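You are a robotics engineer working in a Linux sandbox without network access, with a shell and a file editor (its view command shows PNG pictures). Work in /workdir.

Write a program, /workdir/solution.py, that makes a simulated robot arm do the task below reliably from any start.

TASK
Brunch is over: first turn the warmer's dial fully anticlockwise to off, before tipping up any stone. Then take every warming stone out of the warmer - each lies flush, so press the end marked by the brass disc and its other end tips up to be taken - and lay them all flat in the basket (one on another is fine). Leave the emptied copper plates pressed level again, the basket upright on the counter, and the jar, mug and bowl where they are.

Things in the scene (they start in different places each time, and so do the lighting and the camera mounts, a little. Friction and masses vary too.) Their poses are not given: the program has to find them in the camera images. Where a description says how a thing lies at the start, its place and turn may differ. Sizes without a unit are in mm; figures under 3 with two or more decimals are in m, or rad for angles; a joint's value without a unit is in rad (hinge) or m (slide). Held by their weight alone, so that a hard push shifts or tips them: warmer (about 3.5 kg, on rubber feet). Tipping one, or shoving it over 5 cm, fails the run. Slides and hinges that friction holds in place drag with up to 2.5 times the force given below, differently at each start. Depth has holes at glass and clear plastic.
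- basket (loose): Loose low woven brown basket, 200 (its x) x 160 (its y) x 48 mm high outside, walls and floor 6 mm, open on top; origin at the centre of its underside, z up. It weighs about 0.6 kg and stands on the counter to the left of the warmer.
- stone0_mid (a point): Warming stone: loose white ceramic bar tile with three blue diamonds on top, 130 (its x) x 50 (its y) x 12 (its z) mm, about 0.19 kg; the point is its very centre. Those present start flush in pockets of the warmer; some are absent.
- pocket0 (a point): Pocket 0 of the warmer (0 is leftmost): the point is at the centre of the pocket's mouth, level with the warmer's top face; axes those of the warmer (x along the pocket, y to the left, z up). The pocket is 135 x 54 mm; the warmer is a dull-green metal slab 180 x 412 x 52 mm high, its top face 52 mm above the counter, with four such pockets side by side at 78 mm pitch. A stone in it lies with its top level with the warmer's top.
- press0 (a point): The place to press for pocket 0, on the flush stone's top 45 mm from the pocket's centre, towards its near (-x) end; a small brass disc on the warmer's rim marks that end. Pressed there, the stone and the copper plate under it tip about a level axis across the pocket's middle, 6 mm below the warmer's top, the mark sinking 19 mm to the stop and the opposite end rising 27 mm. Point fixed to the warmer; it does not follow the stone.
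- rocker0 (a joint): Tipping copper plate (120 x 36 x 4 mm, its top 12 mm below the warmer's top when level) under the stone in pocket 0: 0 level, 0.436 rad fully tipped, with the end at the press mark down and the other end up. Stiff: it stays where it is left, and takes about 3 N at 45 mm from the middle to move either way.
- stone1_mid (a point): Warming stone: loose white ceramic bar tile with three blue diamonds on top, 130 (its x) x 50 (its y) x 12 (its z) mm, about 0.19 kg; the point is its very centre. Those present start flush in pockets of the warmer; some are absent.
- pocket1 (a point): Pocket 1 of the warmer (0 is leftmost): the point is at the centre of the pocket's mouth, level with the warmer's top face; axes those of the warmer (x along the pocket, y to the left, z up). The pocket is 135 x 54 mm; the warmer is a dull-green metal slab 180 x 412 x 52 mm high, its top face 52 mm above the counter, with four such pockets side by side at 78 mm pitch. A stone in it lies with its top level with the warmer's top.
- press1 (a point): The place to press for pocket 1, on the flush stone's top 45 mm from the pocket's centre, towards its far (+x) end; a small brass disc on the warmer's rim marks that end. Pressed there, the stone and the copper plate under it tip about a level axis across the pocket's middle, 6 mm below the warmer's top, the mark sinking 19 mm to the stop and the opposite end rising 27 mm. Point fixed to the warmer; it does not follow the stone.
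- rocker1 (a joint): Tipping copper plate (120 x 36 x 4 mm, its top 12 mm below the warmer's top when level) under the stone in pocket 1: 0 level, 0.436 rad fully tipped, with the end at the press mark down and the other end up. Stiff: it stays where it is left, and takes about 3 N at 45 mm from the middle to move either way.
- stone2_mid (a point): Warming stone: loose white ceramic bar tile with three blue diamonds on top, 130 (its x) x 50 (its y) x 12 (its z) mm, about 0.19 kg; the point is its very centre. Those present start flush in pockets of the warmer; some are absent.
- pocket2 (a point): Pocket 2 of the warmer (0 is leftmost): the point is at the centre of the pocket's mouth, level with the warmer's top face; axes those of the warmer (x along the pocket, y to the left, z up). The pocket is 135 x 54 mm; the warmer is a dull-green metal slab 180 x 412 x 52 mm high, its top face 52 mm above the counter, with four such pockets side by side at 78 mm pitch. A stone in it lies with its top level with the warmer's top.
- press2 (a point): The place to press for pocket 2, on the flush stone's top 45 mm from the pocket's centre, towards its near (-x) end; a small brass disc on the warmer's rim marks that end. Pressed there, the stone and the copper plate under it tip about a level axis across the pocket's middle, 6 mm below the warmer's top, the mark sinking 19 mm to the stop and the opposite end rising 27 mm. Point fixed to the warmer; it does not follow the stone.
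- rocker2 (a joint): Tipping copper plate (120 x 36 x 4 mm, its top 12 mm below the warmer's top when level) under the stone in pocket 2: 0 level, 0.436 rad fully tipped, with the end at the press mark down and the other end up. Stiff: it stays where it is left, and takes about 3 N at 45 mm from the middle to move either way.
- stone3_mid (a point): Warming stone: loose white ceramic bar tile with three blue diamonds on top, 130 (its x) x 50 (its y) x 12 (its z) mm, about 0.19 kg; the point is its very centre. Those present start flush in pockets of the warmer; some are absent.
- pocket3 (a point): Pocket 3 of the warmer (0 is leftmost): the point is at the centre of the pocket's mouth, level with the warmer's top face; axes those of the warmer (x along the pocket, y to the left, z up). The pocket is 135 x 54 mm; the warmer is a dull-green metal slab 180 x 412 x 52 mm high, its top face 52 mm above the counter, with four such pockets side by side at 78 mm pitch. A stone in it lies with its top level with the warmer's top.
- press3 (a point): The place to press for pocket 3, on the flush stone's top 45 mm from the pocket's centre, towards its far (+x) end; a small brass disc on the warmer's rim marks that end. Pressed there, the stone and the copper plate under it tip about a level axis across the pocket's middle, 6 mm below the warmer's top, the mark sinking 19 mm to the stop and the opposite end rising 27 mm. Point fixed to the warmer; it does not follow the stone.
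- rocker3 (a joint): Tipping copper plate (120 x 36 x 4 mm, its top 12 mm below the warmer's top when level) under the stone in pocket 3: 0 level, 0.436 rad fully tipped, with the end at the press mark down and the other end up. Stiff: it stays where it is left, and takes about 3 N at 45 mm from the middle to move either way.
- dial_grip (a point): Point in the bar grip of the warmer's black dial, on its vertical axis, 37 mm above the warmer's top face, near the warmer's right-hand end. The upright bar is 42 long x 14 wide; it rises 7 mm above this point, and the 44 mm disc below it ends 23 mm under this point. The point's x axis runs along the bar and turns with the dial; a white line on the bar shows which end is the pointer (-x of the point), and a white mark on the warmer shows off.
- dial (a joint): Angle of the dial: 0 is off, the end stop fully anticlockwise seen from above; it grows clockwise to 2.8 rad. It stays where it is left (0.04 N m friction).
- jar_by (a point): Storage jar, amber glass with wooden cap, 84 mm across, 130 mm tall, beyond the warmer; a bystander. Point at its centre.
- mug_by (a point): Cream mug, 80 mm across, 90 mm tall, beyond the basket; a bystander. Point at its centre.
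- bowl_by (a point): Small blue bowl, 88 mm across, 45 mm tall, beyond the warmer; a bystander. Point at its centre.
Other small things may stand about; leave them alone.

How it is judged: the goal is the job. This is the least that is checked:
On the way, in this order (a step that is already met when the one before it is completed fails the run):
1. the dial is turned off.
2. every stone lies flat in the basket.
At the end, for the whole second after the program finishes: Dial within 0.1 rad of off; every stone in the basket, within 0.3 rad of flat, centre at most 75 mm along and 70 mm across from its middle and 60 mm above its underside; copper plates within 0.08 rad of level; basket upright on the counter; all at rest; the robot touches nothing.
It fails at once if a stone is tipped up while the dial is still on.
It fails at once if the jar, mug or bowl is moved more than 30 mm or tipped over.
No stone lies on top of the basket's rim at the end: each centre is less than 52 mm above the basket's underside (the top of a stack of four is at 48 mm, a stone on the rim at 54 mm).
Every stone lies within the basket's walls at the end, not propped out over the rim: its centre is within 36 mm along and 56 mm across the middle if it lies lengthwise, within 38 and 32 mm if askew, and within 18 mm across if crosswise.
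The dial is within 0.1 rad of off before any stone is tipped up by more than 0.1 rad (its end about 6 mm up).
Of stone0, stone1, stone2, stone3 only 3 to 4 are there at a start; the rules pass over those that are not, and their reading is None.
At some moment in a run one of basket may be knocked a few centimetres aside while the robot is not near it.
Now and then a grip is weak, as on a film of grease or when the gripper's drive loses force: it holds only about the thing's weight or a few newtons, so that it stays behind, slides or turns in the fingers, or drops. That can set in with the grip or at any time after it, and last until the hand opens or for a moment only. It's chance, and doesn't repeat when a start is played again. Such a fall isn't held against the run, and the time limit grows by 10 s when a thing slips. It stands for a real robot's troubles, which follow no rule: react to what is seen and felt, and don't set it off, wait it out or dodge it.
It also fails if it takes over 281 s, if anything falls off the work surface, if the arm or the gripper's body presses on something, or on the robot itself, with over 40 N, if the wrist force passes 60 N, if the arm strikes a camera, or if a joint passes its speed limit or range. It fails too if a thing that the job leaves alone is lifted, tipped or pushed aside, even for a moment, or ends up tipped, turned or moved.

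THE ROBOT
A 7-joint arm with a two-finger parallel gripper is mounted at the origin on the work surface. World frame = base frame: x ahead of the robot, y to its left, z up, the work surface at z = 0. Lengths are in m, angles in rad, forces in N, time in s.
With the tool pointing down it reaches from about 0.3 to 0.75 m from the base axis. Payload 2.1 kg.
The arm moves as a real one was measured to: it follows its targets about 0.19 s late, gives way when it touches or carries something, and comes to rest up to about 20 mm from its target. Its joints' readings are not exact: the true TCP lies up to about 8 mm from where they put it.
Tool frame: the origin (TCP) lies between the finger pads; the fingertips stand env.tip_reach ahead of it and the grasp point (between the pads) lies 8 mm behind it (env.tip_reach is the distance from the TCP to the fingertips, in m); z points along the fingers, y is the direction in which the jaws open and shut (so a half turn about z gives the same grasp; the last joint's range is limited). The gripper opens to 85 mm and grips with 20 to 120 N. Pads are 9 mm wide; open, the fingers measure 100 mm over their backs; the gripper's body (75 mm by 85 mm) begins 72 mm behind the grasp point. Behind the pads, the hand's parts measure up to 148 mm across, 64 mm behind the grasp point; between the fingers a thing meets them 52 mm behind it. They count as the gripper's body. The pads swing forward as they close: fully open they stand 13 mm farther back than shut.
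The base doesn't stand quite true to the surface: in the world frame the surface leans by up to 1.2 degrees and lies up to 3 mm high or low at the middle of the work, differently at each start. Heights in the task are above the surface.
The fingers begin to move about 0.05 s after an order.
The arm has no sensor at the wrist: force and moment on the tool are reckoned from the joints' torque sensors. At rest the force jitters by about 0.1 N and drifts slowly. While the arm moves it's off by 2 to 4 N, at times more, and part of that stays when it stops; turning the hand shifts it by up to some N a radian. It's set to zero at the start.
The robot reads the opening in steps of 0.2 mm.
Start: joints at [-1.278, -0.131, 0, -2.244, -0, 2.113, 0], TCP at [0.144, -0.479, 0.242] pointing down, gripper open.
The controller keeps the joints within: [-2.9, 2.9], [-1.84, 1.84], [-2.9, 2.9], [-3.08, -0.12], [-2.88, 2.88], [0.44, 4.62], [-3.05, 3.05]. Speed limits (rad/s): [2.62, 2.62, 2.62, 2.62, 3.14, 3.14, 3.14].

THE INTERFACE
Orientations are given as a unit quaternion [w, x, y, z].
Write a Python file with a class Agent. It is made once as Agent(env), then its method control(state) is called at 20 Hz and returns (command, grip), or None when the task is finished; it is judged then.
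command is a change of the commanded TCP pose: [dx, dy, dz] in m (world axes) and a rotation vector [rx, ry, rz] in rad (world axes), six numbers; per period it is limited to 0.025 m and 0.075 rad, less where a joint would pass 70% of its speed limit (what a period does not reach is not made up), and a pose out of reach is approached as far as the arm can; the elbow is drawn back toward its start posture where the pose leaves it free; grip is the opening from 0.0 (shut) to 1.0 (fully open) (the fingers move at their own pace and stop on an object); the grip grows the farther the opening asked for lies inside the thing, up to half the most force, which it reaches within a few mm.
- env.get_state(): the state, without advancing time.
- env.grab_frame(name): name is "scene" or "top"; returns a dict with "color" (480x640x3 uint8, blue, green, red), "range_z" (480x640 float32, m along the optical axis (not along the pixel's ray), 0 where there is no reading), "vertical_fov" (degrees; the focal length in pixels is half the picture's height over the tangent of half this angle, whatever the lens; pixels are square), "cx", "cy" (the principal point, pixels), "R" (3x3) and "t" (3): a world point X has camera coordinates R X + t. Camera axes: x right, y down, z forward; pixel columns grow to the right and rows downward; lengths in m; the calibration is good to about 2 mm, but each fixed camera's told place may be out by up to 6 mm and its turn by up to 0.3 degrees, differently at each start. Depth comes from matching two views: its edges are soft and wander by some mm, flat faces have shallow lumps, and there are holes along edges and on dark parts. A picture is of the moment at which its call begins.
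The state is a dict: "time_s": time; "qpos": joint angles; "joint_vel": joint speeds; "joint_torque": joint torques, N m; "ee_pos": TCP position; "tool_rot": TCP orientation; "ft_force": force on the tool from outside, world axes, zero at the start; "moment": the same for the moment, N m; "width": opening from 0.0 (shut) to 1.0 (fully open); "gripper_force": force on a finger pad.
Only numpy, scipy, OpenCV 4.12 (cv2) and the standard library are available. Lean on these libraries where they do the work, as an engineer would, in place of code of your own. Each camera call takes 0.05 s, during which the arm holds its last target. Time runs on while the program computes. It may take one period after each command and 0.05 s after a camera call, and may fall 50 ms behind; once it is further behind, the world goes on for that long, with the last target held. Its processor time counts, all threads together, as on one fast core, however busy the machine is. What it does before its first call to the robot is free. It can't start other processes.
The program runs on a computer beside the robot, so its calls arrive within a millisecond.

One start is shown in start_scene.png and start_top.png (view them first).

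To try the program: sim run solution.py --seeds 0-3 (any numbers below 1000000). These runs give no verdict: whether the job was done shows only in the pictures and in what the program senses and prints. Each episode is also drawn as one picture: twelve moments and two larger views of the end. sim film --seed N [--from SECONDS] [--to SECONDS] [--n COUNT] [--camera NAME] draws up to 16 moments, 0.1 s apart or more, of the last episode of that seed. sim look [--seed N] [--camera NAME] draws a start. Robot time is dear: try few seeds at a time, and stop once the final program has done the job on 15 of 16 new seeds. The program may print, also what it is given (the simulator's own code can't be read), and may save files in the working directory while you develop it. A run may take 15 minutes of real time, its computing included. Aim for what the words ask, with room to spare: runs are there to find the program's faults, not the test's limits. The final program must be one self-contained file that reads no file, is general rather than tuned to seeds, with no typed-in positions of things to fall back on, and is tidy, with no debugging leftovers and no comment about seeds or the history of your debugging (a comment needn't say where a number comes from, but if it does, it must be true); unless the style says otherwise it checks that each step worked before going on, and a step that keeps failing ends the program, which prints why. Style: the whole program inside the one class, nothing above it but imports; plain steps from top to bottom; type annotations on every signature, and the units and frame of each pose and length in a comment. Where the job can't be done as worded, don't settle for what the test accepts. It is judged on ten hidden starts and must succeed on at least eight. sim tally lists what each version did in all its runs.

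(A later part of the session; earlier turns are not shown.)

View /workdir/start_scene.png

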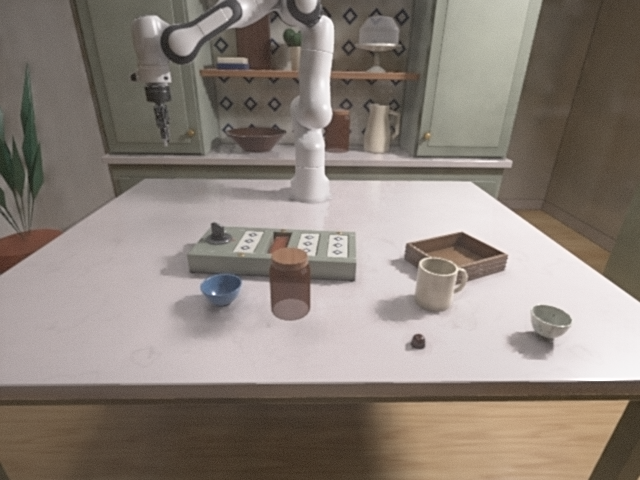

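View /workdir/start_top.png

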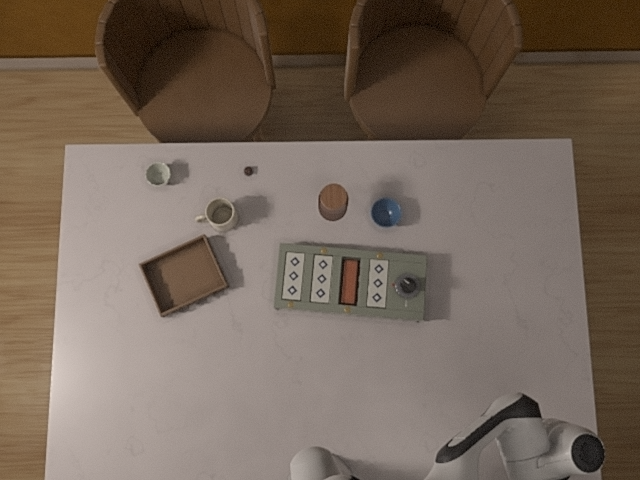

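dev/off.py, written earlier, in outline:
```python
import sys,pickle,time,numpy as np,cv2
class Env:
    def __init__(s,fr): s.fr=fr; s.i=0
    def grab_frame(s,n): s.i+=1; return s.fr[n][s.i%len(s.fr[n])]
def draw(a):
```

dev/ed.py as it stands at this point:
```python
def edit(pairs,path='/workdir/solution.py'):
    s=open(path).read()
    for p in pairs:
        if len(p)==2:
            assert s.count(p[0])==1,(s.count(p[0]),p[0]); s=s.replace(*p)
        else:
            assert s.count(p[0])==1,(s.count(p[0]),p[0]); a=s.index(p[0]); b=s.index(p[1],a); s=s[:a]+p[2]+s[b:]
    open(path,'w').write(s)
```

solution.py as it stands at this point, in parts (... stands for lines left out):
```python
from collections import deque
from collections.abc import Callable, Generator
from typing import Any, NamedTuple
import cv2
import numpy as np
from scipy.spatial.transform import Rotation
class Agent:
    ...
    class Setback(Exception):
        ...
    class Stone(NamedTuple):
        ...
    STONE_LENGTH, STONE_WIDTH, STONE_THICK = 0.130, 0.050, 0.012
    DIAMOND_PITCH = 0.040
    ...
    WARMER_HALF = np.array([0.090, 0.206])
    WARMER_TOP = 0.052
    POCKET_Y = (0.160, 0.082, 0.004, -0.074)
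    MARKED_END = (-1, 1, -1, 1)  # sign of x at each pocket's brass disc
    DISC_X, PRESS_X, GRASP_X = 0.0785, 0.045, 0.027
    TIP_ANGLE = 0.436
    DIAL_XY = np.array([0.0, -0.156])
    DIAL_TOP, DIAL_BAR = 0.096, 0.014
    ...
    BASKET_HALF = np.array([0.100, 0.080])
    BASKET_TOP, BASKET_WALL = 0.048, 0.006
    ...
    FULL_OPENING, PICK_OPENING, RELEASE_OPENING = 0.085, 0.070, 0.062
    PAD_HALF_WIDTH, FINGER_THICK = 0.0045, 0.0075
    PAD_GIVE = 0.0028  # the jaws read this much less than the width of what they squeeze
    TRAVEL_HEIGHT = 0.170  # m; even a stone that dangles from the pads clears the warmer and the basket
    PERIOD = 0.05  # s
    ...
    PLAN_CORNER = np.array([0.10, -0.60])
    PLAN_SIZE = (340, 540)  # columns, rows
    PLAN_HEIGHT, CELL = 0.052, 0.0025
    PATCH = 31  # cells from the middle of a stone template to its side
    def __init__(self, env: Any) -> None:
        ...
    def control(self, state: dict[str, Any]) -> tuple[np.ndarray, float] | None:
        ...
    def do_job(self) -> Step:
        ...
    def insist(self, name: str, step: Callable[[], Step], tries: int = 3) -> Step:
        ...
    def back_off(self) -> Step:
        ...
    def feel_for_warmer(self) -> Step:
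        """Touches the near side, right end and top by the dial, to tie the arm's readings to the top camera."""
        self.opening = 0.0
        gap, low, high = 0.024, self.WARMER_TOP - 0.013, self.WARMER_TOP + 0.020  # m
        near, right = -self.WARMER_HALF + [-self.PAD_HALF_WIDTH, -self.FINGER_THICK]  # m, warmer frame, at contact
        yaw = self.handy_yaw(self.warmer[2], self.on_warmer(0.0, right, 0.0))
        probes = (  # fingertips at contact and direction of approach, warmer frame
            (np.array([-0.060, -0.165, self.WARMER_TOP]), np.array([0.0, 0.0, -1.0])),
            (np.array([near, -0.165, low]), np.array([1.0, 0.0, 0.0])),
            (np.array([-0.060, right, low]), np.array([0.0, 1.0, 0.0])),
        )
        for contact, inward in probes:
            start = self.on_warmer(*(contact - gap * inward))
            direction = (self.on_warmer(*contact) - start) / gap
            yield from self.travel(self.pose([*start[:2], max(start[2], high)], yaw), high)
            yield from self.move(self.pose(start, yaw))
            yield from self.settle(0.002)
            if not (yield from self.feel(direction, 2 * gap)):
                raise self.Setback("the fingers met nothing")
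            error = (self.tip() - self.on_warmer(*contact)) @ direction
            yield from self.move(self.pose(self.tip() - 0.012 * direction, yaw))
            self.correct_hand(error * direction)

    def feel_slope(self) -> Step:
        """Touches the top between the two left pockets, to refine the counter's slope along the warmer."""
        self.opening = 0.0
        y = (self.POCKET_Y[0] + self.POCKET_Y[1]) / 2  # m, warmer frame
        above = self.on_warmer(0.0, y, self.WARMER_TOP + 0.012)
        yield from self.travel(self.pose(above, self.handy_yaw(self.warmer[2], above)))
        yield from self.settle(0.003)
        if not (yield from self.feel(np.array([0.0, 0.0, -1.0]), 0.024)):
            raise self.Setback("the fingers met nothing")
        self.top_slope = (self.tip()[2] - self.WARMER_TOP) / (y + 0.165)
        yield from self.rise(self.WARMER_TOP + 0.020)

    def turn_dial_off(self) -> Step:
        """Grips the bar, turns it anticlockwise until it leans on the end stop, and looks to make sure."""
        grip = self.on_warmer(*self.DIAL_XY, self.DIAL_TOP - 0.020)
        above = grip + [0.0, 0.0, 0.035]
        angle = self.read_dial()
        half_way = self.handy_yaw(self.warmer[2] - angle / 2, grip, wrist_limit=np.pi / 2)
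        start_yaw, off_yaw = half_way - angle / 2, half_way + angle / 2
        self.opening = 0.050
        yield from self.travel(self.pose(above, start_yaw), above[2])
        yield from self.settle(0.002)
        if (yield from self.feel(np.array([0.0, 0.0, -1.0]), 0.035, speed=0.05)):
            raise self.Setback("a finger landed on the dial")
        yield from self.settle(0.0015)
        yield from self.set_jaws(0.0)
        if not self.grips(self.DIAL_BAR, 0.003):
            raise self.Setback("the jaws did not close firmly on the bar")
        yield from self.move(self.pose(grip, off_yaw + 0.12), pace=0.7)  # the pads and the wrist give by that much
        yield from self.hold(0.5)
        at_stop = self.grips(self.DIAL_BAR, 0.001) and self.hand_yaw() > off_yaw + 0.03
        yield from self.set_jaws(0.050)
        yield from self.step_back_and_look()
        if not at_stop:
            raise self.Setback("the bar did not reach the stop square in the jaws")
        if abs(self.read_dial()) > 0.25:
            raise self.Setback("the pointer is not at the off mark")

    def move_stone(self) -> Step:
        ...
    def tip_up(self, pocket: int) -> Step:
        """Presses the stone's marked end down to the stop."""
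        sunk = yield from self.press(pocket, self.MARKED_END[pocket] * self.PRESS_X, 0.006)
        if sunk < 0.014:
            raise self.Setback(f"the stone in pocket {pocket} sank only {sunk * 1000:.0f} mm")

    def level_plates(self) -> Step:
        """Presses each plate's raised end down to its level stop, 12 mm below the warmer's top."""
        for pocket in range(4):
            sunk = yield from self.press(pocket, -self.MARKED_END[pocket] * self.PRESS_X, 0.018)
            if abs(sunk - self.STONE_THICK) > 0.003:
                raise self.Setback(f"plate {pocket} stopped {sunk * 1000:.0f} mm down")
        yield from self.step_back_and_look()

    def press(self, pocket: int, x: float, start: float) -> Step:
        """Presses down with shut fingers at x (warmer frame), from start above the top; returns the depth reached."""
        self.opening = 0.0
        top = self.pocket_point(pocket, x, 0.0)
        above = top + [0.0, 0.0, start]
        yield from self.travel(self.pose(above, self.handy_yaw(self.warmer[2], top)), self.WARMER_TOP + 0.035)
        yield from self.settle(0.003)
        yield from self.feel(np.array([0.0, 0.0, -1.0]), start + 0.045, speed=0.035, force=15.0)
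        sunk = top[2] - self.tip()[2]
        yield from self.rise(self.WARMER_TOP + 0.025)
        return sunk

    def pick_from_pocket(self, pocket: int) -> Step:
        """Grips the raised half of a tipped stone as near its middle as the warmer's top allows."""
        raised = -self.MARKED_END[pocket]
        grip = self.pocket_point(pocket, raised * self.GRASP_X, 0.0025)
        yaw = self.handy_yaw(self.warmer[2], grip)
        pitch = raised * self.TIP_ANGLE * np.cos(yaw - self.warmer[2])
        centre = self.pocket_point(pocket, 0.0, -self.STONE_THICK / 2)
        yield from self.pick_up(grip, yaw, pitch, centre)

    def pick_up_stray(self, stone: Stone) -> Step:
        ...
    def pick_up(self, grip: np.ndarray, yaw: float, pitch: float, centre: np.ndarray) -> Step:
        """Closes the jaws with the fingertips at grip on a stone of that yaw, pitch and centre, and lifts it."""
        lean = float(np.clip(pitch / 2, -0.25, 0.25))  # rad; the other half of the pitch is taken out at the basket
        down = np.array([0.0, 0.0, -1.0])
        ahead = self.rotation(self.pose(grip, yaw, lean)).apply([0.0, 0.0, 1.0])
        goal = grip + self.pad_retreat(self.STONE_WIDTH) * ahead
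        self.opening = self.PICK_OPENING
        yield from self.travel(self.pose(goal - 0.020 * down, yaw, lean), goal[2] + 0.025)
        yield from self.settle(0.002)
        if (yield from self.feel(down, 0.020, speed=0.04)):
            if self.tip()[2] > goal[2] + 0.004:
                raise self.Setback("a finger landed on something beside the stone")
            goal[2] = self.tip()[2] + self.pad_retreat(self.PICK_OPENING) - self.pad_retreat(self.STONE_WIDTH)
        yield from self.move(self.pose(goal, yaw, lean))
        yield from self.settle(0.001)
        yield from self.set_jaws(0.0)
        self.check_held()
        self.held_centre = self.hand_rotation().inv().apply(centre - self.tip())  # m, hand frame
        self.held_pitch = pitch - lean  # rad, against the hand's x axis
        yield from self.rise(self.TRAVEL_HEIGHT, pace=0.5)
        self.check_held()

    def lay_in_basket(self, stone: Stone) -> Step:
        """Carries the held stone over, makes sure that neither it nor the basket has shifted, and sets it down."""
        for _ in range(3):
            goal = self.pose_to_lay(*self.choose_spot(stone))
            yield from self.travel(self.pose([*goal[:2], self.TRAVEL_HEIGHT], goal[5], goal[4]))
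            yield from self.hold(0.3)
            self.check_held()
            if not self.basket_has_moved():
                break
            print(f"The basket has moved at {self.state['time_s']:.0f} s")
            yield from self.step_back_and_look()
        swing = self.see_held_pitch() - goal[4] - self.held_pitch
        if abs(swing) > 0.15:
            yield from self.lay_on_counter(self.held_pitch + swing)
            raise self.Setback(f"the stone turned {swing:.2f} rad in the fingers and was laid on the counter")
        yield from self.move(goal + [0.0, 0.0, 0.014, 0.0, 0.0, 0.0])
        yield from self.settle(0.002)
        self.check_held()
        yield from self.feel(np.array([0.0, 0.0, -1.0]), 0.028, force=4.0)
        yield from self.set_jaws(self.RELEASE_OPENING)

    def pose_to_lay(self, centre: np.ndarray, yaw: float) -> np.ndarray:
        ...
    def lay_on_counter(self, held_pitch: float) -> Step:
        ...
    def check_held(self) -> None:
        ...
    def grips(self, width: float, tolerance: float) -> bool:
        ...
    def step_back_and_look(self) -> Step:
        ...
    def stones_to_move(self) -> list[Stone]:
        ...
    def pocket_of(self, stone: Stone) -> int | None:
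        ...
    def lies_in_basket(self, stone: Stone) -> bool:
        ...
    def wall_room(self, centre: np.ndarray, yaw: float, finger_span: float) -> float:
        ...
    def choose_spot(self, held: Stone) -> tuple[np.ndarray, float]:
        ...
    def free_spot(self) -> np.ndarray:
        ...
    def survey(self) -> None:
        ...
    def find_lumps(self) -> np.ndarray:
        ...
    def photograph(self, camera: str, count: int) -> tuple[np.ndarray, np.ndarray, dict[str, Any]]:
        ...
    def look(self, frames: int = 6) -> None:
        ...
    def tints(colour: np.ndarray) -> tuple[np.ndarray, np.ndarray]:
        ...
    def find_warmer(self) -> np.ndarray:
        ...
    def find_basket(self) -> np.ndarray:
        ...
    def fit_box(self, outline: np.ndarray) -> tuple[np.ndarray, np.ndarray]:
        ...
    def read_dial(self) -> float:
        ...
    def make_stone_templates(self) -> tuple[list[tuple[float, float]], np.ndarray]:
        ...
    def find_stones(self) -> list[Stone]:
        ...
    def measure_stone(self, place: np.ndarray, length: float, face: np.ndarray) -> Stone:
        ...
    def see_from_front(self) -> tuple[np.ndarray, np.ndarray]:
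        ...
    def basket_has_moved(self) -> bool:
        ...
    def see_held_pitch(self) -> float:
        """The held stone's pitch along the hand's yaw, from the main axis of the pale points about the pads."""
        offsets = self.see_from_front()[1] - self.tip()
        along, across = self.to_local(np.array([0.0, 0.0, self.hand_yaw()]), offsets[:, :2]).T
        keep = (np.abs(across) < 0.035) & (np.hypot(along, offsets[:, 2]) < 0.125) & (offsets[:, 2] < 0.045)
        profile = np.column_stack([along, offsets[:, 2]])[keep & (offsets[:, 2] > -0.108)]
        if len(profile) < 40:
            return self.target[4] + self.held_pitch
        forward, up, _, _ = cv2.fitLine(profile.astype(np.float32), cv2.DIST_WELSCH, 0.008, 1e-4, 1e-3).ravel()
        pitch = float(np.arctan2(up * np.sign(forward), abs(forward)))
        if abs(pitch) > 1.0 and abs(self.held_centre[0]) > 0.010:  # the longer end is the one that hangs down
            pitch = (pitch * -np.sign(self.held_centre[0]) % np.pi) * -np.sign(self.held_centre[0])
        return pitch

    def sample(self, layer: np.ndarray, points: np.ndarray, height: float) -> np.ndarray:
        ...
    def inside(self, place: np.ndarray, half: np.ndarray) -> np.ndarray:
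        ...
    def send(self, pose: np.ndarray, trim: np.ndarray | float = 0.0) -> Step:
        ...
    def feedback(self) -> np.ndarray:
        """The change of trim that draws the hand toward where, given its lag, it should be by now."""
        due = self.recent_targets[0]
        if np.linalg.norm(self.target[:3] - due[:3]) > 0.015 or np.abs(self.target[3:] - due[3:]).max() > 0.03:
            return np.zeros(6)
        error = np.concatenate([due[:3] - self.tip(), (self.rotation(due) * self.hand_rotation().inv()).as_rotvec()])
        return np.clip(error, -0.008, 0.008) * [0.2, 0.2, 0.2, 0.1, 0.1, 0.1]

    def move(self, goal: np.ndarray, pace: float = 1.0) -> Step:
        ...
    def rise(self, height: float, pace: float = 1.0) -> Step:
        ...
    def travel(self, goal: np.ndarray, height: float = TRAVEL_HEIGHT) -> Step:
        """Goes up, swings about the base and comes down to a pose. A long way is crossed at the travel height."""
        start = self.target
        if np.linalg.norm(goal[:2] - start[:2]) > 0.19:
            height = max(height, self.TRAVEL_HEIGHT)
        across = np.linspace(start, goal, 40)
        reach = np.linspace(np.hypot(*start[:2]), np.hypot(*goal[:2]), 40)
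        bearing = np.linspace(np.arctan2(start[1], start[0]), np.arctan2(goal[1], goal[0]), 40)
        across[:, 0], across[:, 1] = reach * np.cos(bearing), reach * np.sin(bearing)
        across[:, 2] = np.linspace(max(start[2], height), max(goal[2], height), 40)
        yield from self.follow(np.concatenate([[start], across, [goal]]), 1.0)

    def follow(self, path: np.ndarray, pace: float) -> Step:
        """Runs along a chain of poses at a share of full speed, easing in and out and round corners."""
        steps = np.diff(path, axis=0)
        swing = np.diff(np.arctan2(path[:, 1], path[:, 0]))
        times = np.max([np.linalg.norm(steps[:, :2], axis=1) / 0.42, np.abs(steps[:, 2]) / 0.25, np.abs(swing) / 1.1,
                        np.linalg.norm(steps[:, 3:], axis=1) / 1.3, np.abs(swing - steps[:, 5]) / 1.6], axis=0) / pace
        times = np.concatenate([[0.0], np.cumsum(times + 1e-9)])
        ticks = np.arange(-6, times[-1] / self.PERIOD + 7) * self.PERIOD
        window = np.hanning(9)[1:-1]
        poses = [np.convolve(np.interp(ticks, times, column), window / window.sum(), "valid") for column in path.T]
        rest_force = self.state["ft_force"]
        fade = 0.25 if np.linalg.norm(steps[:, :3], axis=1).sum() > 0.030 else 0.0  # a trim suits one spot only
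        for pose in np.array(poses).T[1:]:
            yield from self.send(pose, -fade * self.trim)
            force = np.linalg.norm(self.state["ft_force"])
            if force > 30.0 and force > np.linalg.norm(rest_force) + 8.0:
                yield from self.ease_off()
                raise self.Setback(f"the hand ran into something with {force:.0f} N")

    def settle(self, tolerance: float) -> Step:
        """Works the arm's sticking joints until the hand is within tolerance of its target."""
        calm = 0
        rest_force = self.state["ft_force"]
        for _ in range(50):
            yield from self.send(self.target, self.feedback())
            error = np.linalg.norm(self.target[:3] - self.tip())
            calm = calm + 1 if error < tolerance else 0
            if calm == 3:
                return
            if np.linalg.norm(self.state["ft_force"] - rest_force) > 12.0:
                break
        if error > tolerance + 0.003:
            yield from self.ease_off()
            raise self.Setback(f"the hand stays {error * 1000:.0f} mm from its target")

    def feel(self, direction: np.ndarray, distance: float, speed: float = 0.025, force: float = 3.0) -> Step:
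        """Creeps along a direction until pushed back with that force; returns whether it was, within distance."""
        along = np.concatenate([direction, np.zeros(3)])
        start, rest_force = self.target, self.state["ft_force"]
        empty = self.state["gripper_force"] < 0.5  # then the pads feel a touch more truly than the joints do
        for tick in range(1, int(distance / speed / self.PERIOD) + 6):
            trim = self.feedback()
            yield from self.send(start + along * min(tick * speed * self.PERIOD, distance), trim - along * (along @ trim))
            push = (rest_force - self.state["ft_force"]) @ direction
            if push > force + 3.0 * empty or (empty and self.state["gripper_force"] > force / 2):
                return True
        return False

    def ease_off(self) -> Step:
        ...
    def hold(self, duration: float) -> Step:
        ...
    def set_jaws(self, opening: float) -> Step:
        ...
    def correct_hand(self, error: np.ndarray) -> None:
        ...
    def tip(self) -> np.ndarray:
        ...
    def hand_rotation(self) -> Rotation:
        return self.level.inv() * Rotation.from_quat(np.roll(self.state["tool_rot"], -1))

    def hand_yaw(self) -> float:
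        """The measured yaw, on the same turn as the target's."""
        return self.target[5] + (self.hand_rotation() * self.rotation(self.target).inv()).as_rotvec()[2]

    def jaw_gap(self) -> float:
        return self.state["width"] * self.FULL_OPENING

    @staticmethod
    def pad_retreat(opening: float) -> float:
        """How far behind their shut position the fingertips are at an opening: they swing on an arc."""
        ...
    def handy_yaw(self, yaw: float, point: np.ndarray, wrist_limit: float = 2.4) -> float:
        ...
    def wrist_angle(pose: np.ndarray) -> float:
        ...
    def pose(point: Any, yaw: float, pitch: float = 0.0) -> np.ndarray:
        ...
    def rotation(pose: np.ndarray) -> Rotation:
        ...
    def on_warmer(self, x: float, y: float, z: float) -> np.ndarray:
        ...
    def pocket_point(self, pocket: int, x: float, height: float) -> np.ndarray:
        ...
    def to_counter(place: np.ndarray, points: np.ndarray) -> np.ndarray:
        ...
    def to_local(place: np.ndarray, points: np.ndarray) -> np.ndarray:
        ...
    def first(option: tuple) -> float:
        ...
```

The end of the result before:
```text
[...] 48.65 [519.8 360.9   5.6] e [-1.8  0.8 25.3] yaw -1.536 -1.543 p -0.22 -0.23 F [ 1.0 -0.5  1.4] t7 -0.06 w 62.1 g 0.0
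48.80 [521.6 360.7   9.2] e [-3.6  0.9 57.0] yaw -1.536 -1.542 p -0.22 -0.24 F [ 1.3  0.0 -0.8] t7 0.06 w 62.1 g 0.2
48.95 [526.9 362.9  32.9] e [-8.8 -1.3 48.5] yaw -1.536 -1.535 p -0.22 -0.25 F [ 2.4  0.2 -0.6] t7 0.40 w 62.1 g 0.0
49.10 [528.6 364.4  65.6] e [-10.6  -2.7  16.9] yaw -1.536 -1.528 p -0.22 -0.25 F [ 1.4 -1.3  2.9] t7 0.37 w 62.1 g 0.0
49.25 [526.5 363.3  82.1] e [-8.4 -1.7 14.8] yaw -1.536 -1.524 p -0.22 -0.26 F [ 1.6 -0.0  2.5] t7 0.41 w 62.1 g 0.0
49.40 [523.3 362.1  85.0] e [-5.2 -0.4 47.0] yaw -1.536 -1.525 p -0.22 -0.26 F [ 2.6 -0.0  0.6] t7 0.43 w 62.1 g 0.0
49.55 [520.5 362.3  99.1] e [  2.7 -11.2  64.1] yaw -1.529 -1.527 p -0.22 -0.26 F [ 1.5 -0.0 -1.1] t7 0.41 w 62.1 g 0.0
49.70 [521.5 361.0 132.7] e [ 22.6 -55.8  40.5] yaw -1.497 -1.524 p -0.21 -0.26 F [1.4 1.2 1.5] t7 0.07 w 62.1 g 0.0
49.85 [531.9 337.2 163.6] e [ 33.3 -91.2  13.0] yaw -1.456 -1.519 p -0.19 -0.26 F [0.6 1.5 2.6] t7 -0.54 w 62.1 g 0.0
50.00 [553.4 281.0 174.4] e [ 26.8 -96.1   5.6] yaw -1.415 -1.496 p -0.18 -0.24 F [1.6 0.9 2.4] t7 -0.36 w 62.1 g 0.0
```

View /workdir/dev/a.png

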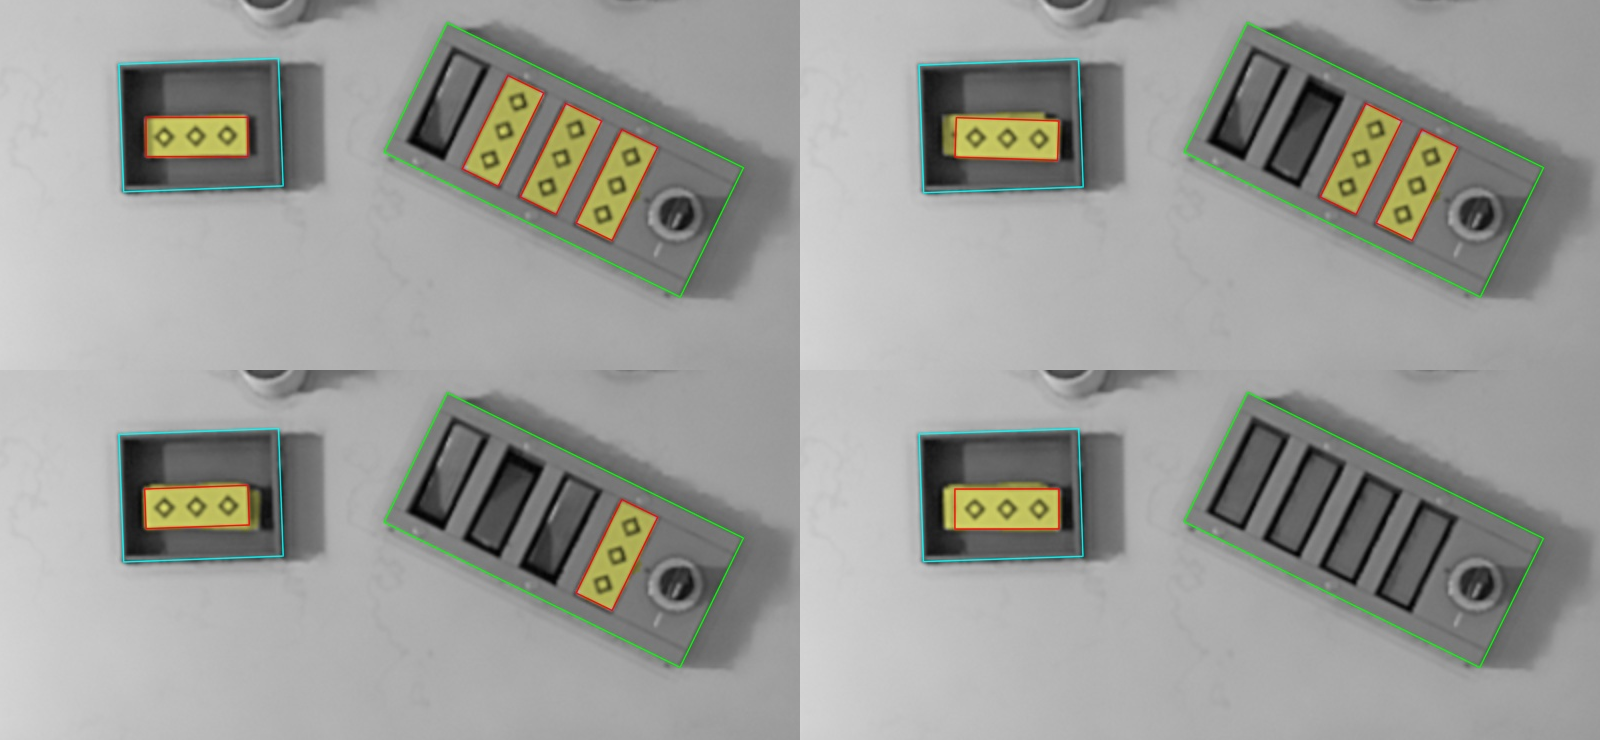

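```bash
cd /workdir/dev; cat > held.py <<'E'
from off import *
import glob
def load(d):
    st,buf,*_=pickle.load(open(d+'/00_look.pkl','rb'))
    fr={n:[f for m,f in buf if m==n] for n in('top','scene')}
    a=Agent(Env(fr)); a.state=st; a.survey(); return a
def put(a,p):
    st,buf,he,tg,ex=pickle.load(open(p,'rb')); a.state=st; a.hand_error=he; a.target=tg
    a.env.fr={n:[f for m,f in buf if m==n] for n in('top','scene')}; return ex
if __name__=='__main__':
  ims=[]
  for d in sys.argv[1:]:
    a=load(d)
    for p in sorted(glob.glob(d+'/*held.pkl')):
        a.held_centre,a.held_pitch=put(a,p); r=a.see_held_pitch()
        off=a.see_from_front()[1]-a.tip(); al,ac=a.to_local(np.r_[0,0,a.hand_yaw()],off[:,:2]).T
        im=np.zeros((260,300,3),'u1')
        for x,y,z in zip(al,ac,off[:,2]):
            if abs(y)<.05 and abs(x)<.15 and -.15<z<.1: cv2.circle(im,(int(150+x*1e3),int(100-z*1e3)),0,(255,255,255) if abs(y)<.035 else (0,0,255))
        cv2.line(im,(int(150-120*np.cos(r)),int(94+120*np.sin(r))),(int(150+120*np.cos(r)),int(94-120*np.sin(r))),(0,255,0))
        cv2.putText(im,f'{p[-11:-9]} {r:.2f} exp {a.held_pitch-a.hand_rotation().as_euler("xyz")[1]:.2f} c{a.held_centre[0]:.3f}',(3,250),0,.5,(0,255,255))
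        f=a.env.fr['scene'][0]; F=240/np.tan(np.radians(f['vertical_fov'])/2); c=f['R']@a.state['ee_pos']+f['t']; u,v=c[:2]/c[2]*F+[f['cx'],f['cy']]
        ims.append(np.vstack([im,cv2.resize(cv2.getRectSubPix(f['color'],(120,104),(u,v)),(300,260),interpolation=2)]))
  while len(ims)%6: ims.append(ims[0]*0)
  cv2.imwrite('a.png',np.vstack([np.hstack(ims[i:i+6]) for i in range(0,len(ims),6)]))
E
python3 held.py r202126
```

View /workdir/dev/a.png

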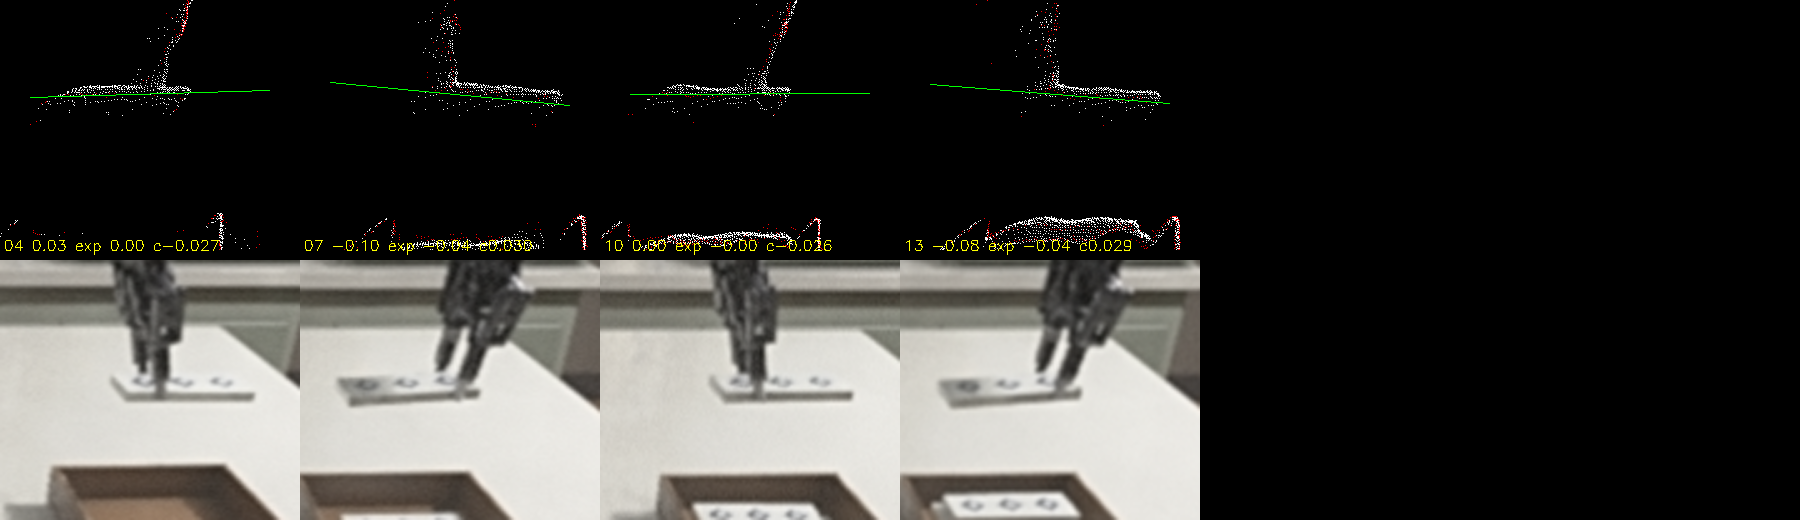

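```bash
cd /workdir/dev; python3 - <<'E'
from ed import edit
edit([
("self.WARMER_TOP - 0.013, self.WARMER_TOP + 0.020","self.WARMER_TOP - 0.008, self.WARMER_TOP + 0.024"),
("            yield from self.settle(0.002)\n            if not (yield from self.feel(direction, 2 * gap)):","            yield from self.settle(0.004, 0.002 if inward[2] == 0 else 0.008)\n            if not (yield from self.feel(direction, 2 * gap)):"),
("            yield from self.move(self.pose(self.tip() - 0.012 * direction, yaw))\n","            yield from self.move(self.pose(self.tip() - 0.016 * direction, yaw))\n"),
("above = self.on_warmer(0.0, y, self.WARMER_TOP + 0.012)","above = self.on_warmer(0.0, y, self.WARMER_TOP + 0.016)"),
("self.feel(np.array([0.0, 0.0, -1.0]), 0.024)):","self.feel(np.array([0.0, 0.0, -1.0]), 0.036)):"),
("self.MARKED_END[pocket] * self.PRESS_X, 0.006)","self.MARKED_END[pocket] * self.PRESS_X, 0.012)"),
("-self.MARKED_END[pocket] * self.PRESS_X, 0.018)","-self.MARKED_END[pocket] * self.PRESS_X, 0.024)"),
("self.WARMER_TOP + 0.035)\n        yield from self.settle(0.003)","self.WARMER_TOP + 0.040)\n        yield from self.settle(0.003)"),
("start + 0.045, speed=0.035, force=15.0)","start + 0.055, speed=0.035, force=17.0)"),
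("self.rise(self.WARMER_TOP + 0.025)\n        return sunk","self.rise(self.WARMER_TOP + 0.035)\n        return sunk"),
("        yield from self.settle(0.0015)\n","        yield from self.settle(0.002)\n"),
("        centre = self.pocket_point(pocket, 0.0, -self.STONE_THICK / 2)\n","        centre = self.pocket_point(pocket, -raised * 0.006, -0.009)  # it slides down against the pocket's end\n"),
("        self.opening = self.PICK_OPENING\n        yield from self.travel(self.pose(goal - 0.020","        yield from self.set_jaws(0.0)\n        self.check_held()",'''        self.opening = self.PICK_OPENING
        yield from self.travel(self.pose(goal - 0.028 * down, yaw, lean), goal[2] + 0.035)
        yield from self.settle(0.0025)
        if (yield from self.feel(down, 0.028 + 0.012, speed=0.03)):
            if self.tip()[2] > goal[2] + 0.003:
                raise self.Setback("a finger landed on something beside the stone")
            swing = self.pad_retreat(self.PICK_OPENING) - self.pad_retreat(self.STONE_WIDTH)
            yield from self.move(self.pose([*self.target[:2], self.tip()[2] + swing + 0.003], yaw, lean))
'''),
("        swing = self.see_held_pitch() - goal[4] - self.held_pitch\n        if abs(swing) > 0.15:","        swing = self.see_held_pitch() - self.hand_pitch() - self.held_pitch\n        if abs(swing) > 0.18:"),
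("goal + [0.0, 0.0, 0.014, 0.0, 0.0, 0.0])\n        yield from self.settle(0.002)","goal + [0.0, 0.0, 0.026, 0.0, 0.0, 0.0])\n        yield from self.settle(0.003)"),
("self.feel(np.array([0.0, 0.0, -1.0]), 0.028, force=4.0)\n        yield from self.set_jaws(self.RELEASE_OPENING)","self.feel(np.array([0.0, 0.0, -1.0]), 0.048, force=4.0)\n        yield from self.set_jaws(self.RELEASE_OPENING)"),
("        profile = np.column_stack([along, offsets[:, 2]])[keep","""        in_hand = self.hand_rotation().inv().apply(offsets)
        keep &= (np.abs(in_hand[:, 0]) > 0.028) | (in_hand[:, 2] > -0.015)  # not the fingers' blurred edges
        profile = np.column_stack([along, offsets[:, 2]])[keep"""),
("    def jaw_gap(self)",'''    def hand_pitch(self) -> float:
        return -self.hand_rotation().as_euler("xyz")[1]

    def jaw_gap(self)'''),
("* [0.2, 0.2, 0.2, 0.1, 0.1, 0.1]","* [0.14, 0.14, 0.14, 0.1, 0.1, 0.1]"),
("        yield from self.follow(np.concatenate([[start], across, [goal]]), 1.0)","        yield from self.follow(np.concatenate([[start], across, np.linspace(across[-1], goal, 20)]), 1.0)"),
('''        times = np.max([np.linalg.norm(steps[:, :2], axis=1) / 0.42, np.abs(steps[:, 2]) / 0.25, np.abs(swing) / 1.1,
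''','''        to_go = np.linalg.norm(path[1:, :3] - path[-1, :3], axis=1)
        lift_speed = np.where(steps[:, 2] < 0, np.minimum(0.05 + 3.0 * to_go, 0.22), 0.22)  # m/s; the arm overshoots
        times = np.max([np.linalg.norm(steps[:, :2], axis=1) / 0.42, np.abs(steps[:, 2]) / lift_speed, np.abs(swing),
'''),
("    def settle(self","    def feel(self",'''    def settle(self, sideways: float, upright: float = 0.008) -> Step:
        """Works the arm's sticking joints until the hand is that near to its target, sideways and in height."""
        calm = 0
        rest_force = self.state["ft_force"]
        for _ in range(50):
            error = self.target[:3] - self.tip()
            excess = max(np.hypot(*error[:2]) - sideways, abs(error[2]) - upright)
            calm = calm + 1 if excess < 0.0 else 0
            if calm == 4:
                return
            if np.linalg.norm(self.state["ft_force"] - rest_force) > 15.0:
                break
            trim = self.feedback()
            trim[2] *= abs(error[2]) > upright / 2
            yield from self.send(self.target, trim)
        if excess > 0.003:
            yield from self.ease_off()
            raise self.Setback(f"the hand stays {np.linalg.norm(error) * 1000:.0f} mm from its target")

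'''),
])
E
cd ..; time sim run dev/wrap.py --seeds 2,5,7
```

```text
seed 2: ran (135.33 s, 0.83 s of it while the program computed)
  peaks (forces smoothed over 0.04 s; joint_speed as a share of its limit): {'wrist_N': 20.05, 'joint_speed': 0.45}
  printed:
    /workdir/dev/r72257
       0.0 LOOK 1 w [ 0.54  -0.202 -0.556] b [0.35  0.394 0.091] dial 1.94
       5.4 hand_error [0.    0.    3.548]
       8.5 hand_error [-6.324  3.931  3.548]
      11.9 hand_error [-10.776  -3.231   3.548]
      17.3 jaws 0.0 0.0115 60.1 tip [ 0.458 -0.336  0.072] shift [-0.185  0.153 -0.091] q7 1.82 1.86
      20.9 jaws 0.05 0.0499 0.0 tip [ 0.458 -0.336  0.071] shift [-0.777  3.37  -0.041] q7 -0.18 -0.2
      22.8 LOOK 2 w [ 0.54  -0.202 -0.557] b [0.35  0.394 0.093] dial 0.04
      28.1 slope -0.002565438388871894
      32.2 press 0 -0.045 23.1
      35.6 jaws 0.0 0.0465 62.9 tip [ 0.648 -0.081  0.045] shift [ 0.845 -1.767  6.072] q7 0.53 0.43
      39.0 held pitch -0.047 gap 0.0465 F 62.5
      42.9 jaws 0.062 0.0621 0.0 tip [0.386 0.397 0.004] shift [-0.095  0.392 -1.444] q7 0.54 0.71
      46.9 LOOK 5 w [ 0.54  -0.202 -0.556] b [0.349 0.394 0.091] dial 0.04
             stone None in [-0.003  0.003] [ 0.011 -0.05  -0.032  0.028] True
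      53.2 press 1 0.045 21.5
      56.4 jaws 0.0 0.0465 65.6 tip [ 0.561 -0.117  0.047] shift [ 0.493 -2.468  2.244] q7 0.26 0.35
      59.9 moved 292
    The basket has moved at 60 s
      62.9 LOOK 7 w [ 0.54  -0.202 -0.556] b [0.376 0.375 0.094] dial 0.04
             stone None in [-0.007  0.007] [ 0.011 -0.063  0.019 -0.015] True
      66.5 held pitch -0.081 gap 0.0465 F 63.7
      70.5 jaws 0.062 0.0621 0.0 tip [0.346 0.375 0.015] shift [ 0.584  0.392 -2.542] q7 1.15 0.73
      74.4 LOOK 10 w [ 0.54  -0.202 -0.556] b [0.376 0.376 0.093] dial 0.04
             stone None in [0.002 0.001] [ 0.023 -0.023  0.002  0.   ] True
      79.9 press 2 -0.045 21.7
      83.3 jaws 0.0 0.0465 62.5 tip [ 0.565 -0.213  0.046] shift [ 0.569 -1.9    5.919] q7 0.22 0.2
      86.8 held pitch -0.054 gap 0.0465 F 62.2
      90.6 jaws 0.062 0.0621 0.0 tip [0.412 0.377 0.028] shift [-0.051  0.435 -1.3  ] q7 0.51 0.65
      94.5 LOOK 13 w [ 0.54  -0.202 -0.558] b [0.377 0.376 0.093] dial 0.02
             stone None in [-0.003  0.004] [ 0.035 -0.025  0.011 -0.025] True
     100.2 press 3 0.045 21.3
     103.3 jaws 0.0 0.0465 64.4 tip [ 0.478 -0.251  0.047] shift [-1.023 -5.033  3.319] q7 0.02 0.07
     107.0 held pitch -0.055 gap 0.0465 F 62.8
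     111.0 jaws 0.062 0.0621 1.5 tip [0.348 0.37  0.039] shift [-0.322 -0.485 -4.343] q7 1.1 0.72
     114.7 LOOK 16 w [ 0.54  -0.202 -0.557] b [0.377 0.376 0.093] dial 0.02
             stone None in [ 0.    -0.004] [ 0.047  0.015 -0.016 -0.006] True
     121.1 press 0 0.045 12.7
     124.7 press 1 -0.045 12.6
     128.6 press 2 0.045 12.5
     132.0 press 3 -0.045 12.6
     133.6 LOOK 17 w [ 0.54  -0.202 -0.561] b [0.377 0.376 0.093] dial 0.02
             stone None in [ 0.001 -0.004] [ 0.048  0.013 -0.008  0.022] True
    Done at 134 s
seed 5: ran (134.91 s, 0.86 s of it while the program computed)
  peaks (forces smoothed over 0.04 s; joint_speed as a share of its limit): {'wrist_N': 41.98, 'joint_speed': 0.65}
  printed:
    /workdir/dev/r280596
       0.0 LOOK 1 w [ 0.558 -0.147 -0.564] b [0.571 0.227 1.676] dial 1.86
       5.6 hand_error [0.    0.    3.336]
       9.0 hand_error [ 1.589 -1.006  3.336]
      12.6 hand_error [ 0.334 -2.99   3.336]
      16.9 jaws 0.0 0.0112 59.9 tip [ 0.475 -0.28   0.076] shift [1.565 0.059 0.526] q7 1.87 1.89
      20.3 jaws 0.05 0.0499 0.0 tip [ 0.475 -0.28   0.076] shift [ 2.929  2.834 -0.205] q7 -0.05 -0.09
      22.3 LOOK 2 w [ 0.558 -0.147 -0.566] b [0.571 0.227 1.67 ] dial 0.12
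      27.7 slope -0.00019416922527911823
      31.5 press 0 -0.045 21.3
      34.9 jaws 0.0 0.0466 63.0 tip [ 0.668 -0.027  0.046] shift [ 1.733 -0.534  5.563] q7 0.66 0.53
      37.7 moved 13
      37.7 held pitch -0.021 gap 0.0466 F 62.9
    Setback at 41 s in moving a stone: the hand stays 14 mm from its target
      40.9 jaws 0.05864051522248244 0.0586 0.0 tip [0.578 0.193 0.045] shift [ -6.192   2.864 -24.955] q7 1.43 1.79
      44.3 LOOK 5 w [ 0.559 -0.147 -0.566] b [0.631 0.212 1.681] dial 0.12
             stone None OUT [0.022 0.049] [ 0.014 -0.01  -0.021  0.305] True
      51.3 jaws 0.0 0.053 63.3 tip [ 0.583  0.229 -0.002] shift [2.989 1.508 5.978] q7 1.88 1.84
      53.8 held pitch -0.03 gap 0.0527 F 64.2
    Setback at 55 s in moving a stone: the hand ran into something with 37 N
      55.3 jaws 0.06471692037470726 0.0647 0.0 tip [0.648 0.216 0.104] shift [ -8.363 -11.892  -2.456] q7 1.74 1.77
      58.2 LOOK 8 w [ 0.559 -0.147 -0.566] b [0.649 0.215 1.857] dial 0.12
             stone None OUT [0.023 0.049] [ 0.013 -0.008 -0.008  0.248] True
      65.1 jaws 0.0 0.053 64.0 tip [ 0.594  0.239 -0.002] shift [3.079 1.625 6.227] q7 1.7 1.68
      67.7 held pitch -0.053 gap 0.0527 F 64.3
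    Setback at 71 s in moving a stone: the hand stays 57 mm from its target
      71.2 jaws 0.06471692037470726 0.0647 0.0 tip [0.667 0.232 0.084] shift [-34.932  -2.022 -34.298] q7 1.59 1.62
      74.2 LOOK 11 w [ 0.558 -0.147 -0.566] b [0.674 0.208 1.816] dial 0.12
             stone None in [0.02  0.047] [ 0.013 -0.006 -0.026  0.205] True
      80.8 press 1 0.045 21.8
      83.9 jaws 0.0 0.0465 65.6 tip [ 0.578 -0.063  0.048] shift [ 2.078 -1.429  2.072] q7 0.36 0.46
      86.8 held pitch -0.075 gap 0.0465 F 63.5
      90.5 jaws 0.062 0.0619 0.0 tip [0.693 0.227 0.006] shift [ 1.217  0.31  -1.207] q7 1.8 1.64
      94.3 LOOK 14 w [ 0.558 -0.147 -0.566] b [0.675 0.208 1.821] dial 0.12
             stone None in [0.02  0.048] [ 0.013 -0.007 -0.007  0.152] True
             stone None in [-0.02  -0.016] [ 0.011 -0.039  0.007 -0.068] True
     100.3 press 3 0.045 21.8
     103.5 jaws 0.0 0.0465 65.4 tip [ 0.495 -0.194  0.048] shift [ 1.142 -2.299  1.931] q7 0.13 0.19
     106.7 held pitch -0.041 gap 0.0465 F 63.4
     109.8 jaws 0.062 0.0621 0.0 tip [0.623 0.24  0.046] shift [  0.516  -0.525 -11.788] q7 1.9 1.69
     113.4 LOOK 17 w [ 0.559 -0.147 -0.565] b [0.681 0.209 1.768] dial 0.12
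             stone None in [0.014 0.04 ] [ 0.024 -0.029 -0.027 -0.06 ] True
             stone None in [-0.018 -0.008] [0.013 0.226 0.026 0.152] True
     119.8 press 0 0.045 12.4
     124.1 press 1 -0.045 12.7
     128.0 press 2 0.045 12.4
     131.3 press 3 -0.045 12.4
     133.2 LOOK 18 w [ 0.559 -0.147 -0.576] b [0.681 0.209 1.768] dial 0.1
             stone None in [0.014 0.04 ] [ 0.024 -0.026 -0.013 -0.093] True
             stone None in [-0.018 -0.008] [0.013 0.222 0.01  0.156] True
    Done at 133 s
seed 7: ran (112.56 s, 0.56 s of it while the program computed)
  peaks (forces smoothed over 0.04 s; joint_speed as a share of its limit): {'wrist_N': 22.45, 'joint_speed': 0.62}
  printed:
    /workdir/dev/r212819
       0.0 LOOK 1 w [ 0.638 -0.11  -0.034] b [0.338 0.289 1.853] dial 1.76
       6.2 hand_error [0.   0.   3.14]
       9.3 hand_error [-4.184  0.142  3.14 ]
      13.1 hand_error [-4.281 -2.717  3.14 ]
      18.5 jaws 0.0 0.011 59.8 tip [ 0.634 -0.267  0.074] shift [0.202 0.231 3.926] q7 1.34 1.4
      21.9 jaws 0.05 0.0499 0.0 tip [ 0.634 -0.267  0.077] shift [-3.794 -0.69  -1.999] q7 -0.45 -0.48
      24.3 LOOK 2 w [ 0.638 -0.11  -0.034] b [0.287 0.304 1.849] dial 0.1
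      29.8 slope -0.0012985171309177585
      33.6 press 0 -0.045 23.0
      37.0 jaws 0.0 0.0463 62.4 tip [0.673 0.049 0.046] shift [ 1.609 -1.11   5.44 ] q7 0.08 0.11
      40.3 held pitch 0.13 gap 0.0463 F 62.3
      44.1 jaws 0.062 0.0621 1.8 tip [0.298 0.268 0.007] shift [-1.156  0.312 -5.87 ] q7 1.23 2.03
      47.8 LOOK 5 w [ 0.639 -0.11  -0.035] b [0.287 0.304 1.855] dial 0.04
             stone None in [-0.008  0.005] [ 0.011 -0.04  -0.009  0.011] True
      54.6 press 1 0.045 20.7
      57.7 jaws 0.0 0.0466 65.6 tip [ 0.613 -0.027  0.048] shift [ 1.434 -4.642  2.632] q7 -0.04 -0.01
      61.2 held pitch -0.171 gap 0.0465 F 62.4
      65.1 jaws 0.062 0.0621 1.4 tip [0.275 0.334 0.017] shift [ 1.681  2.747 -4.026] q7 2.54 2.17
      68.9 LOOK 8 w [ 0.639 -0.111 -0.036] b [0.288 0.305 1.855] dial 0.06
             stone None in [-0.008  0.013] [ 0.023 -0.074  0.015  0.033] True
      75.5 press 3 0.045 21.6
      78.6 jaws 0.0 0.0465 64.9 tip [ 0.609 -0.183  0.048] shift [ 1.567 -5.067  2.886] q7 -0.25 -0.26
      82.3 held pitch -0.027 gap 0.0465 F 63.4
      86.0 jaws 0.062 0.0621 0.0 tip [0.267 0.332 0.029] shift [ 1.375  1.03  -2.855] q7 2.53 2.18
      89.7 LOOK 11 w [ 0.639 -0.111 -0.035] b [0.288 0.305 1.855] dial 0.08
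             stone None in [-0.004  0.022] [ 0.034 -0.004  0.026 -0.044] True
      96.6 press 0 0.045 12.4
     100.8 press 1 -0.045 12.6
     104.8 press 2 0.045 12.6
     108.9 press 3 -0.045 12.6
     110.9 LOOK 12 w [ 0.639 -0.111 -0.043] b [0.288 0.305 1.857] dial 0.06
             stone None in [-0.004  0.022] [ 0.034 -0.007  0.    -0.045] True
    Done at 111 s
seed 2 drawn, picture: /workdir/pics/film_14_2.png
seed 5 drawn, picture: /workdir/pics/film_14_5.png
seed 7 drawn, picture: /workdir/pics/film_14_7.png
3 run

real	3m35.669s
user	0m0.039s
sys	0m0.004s
```

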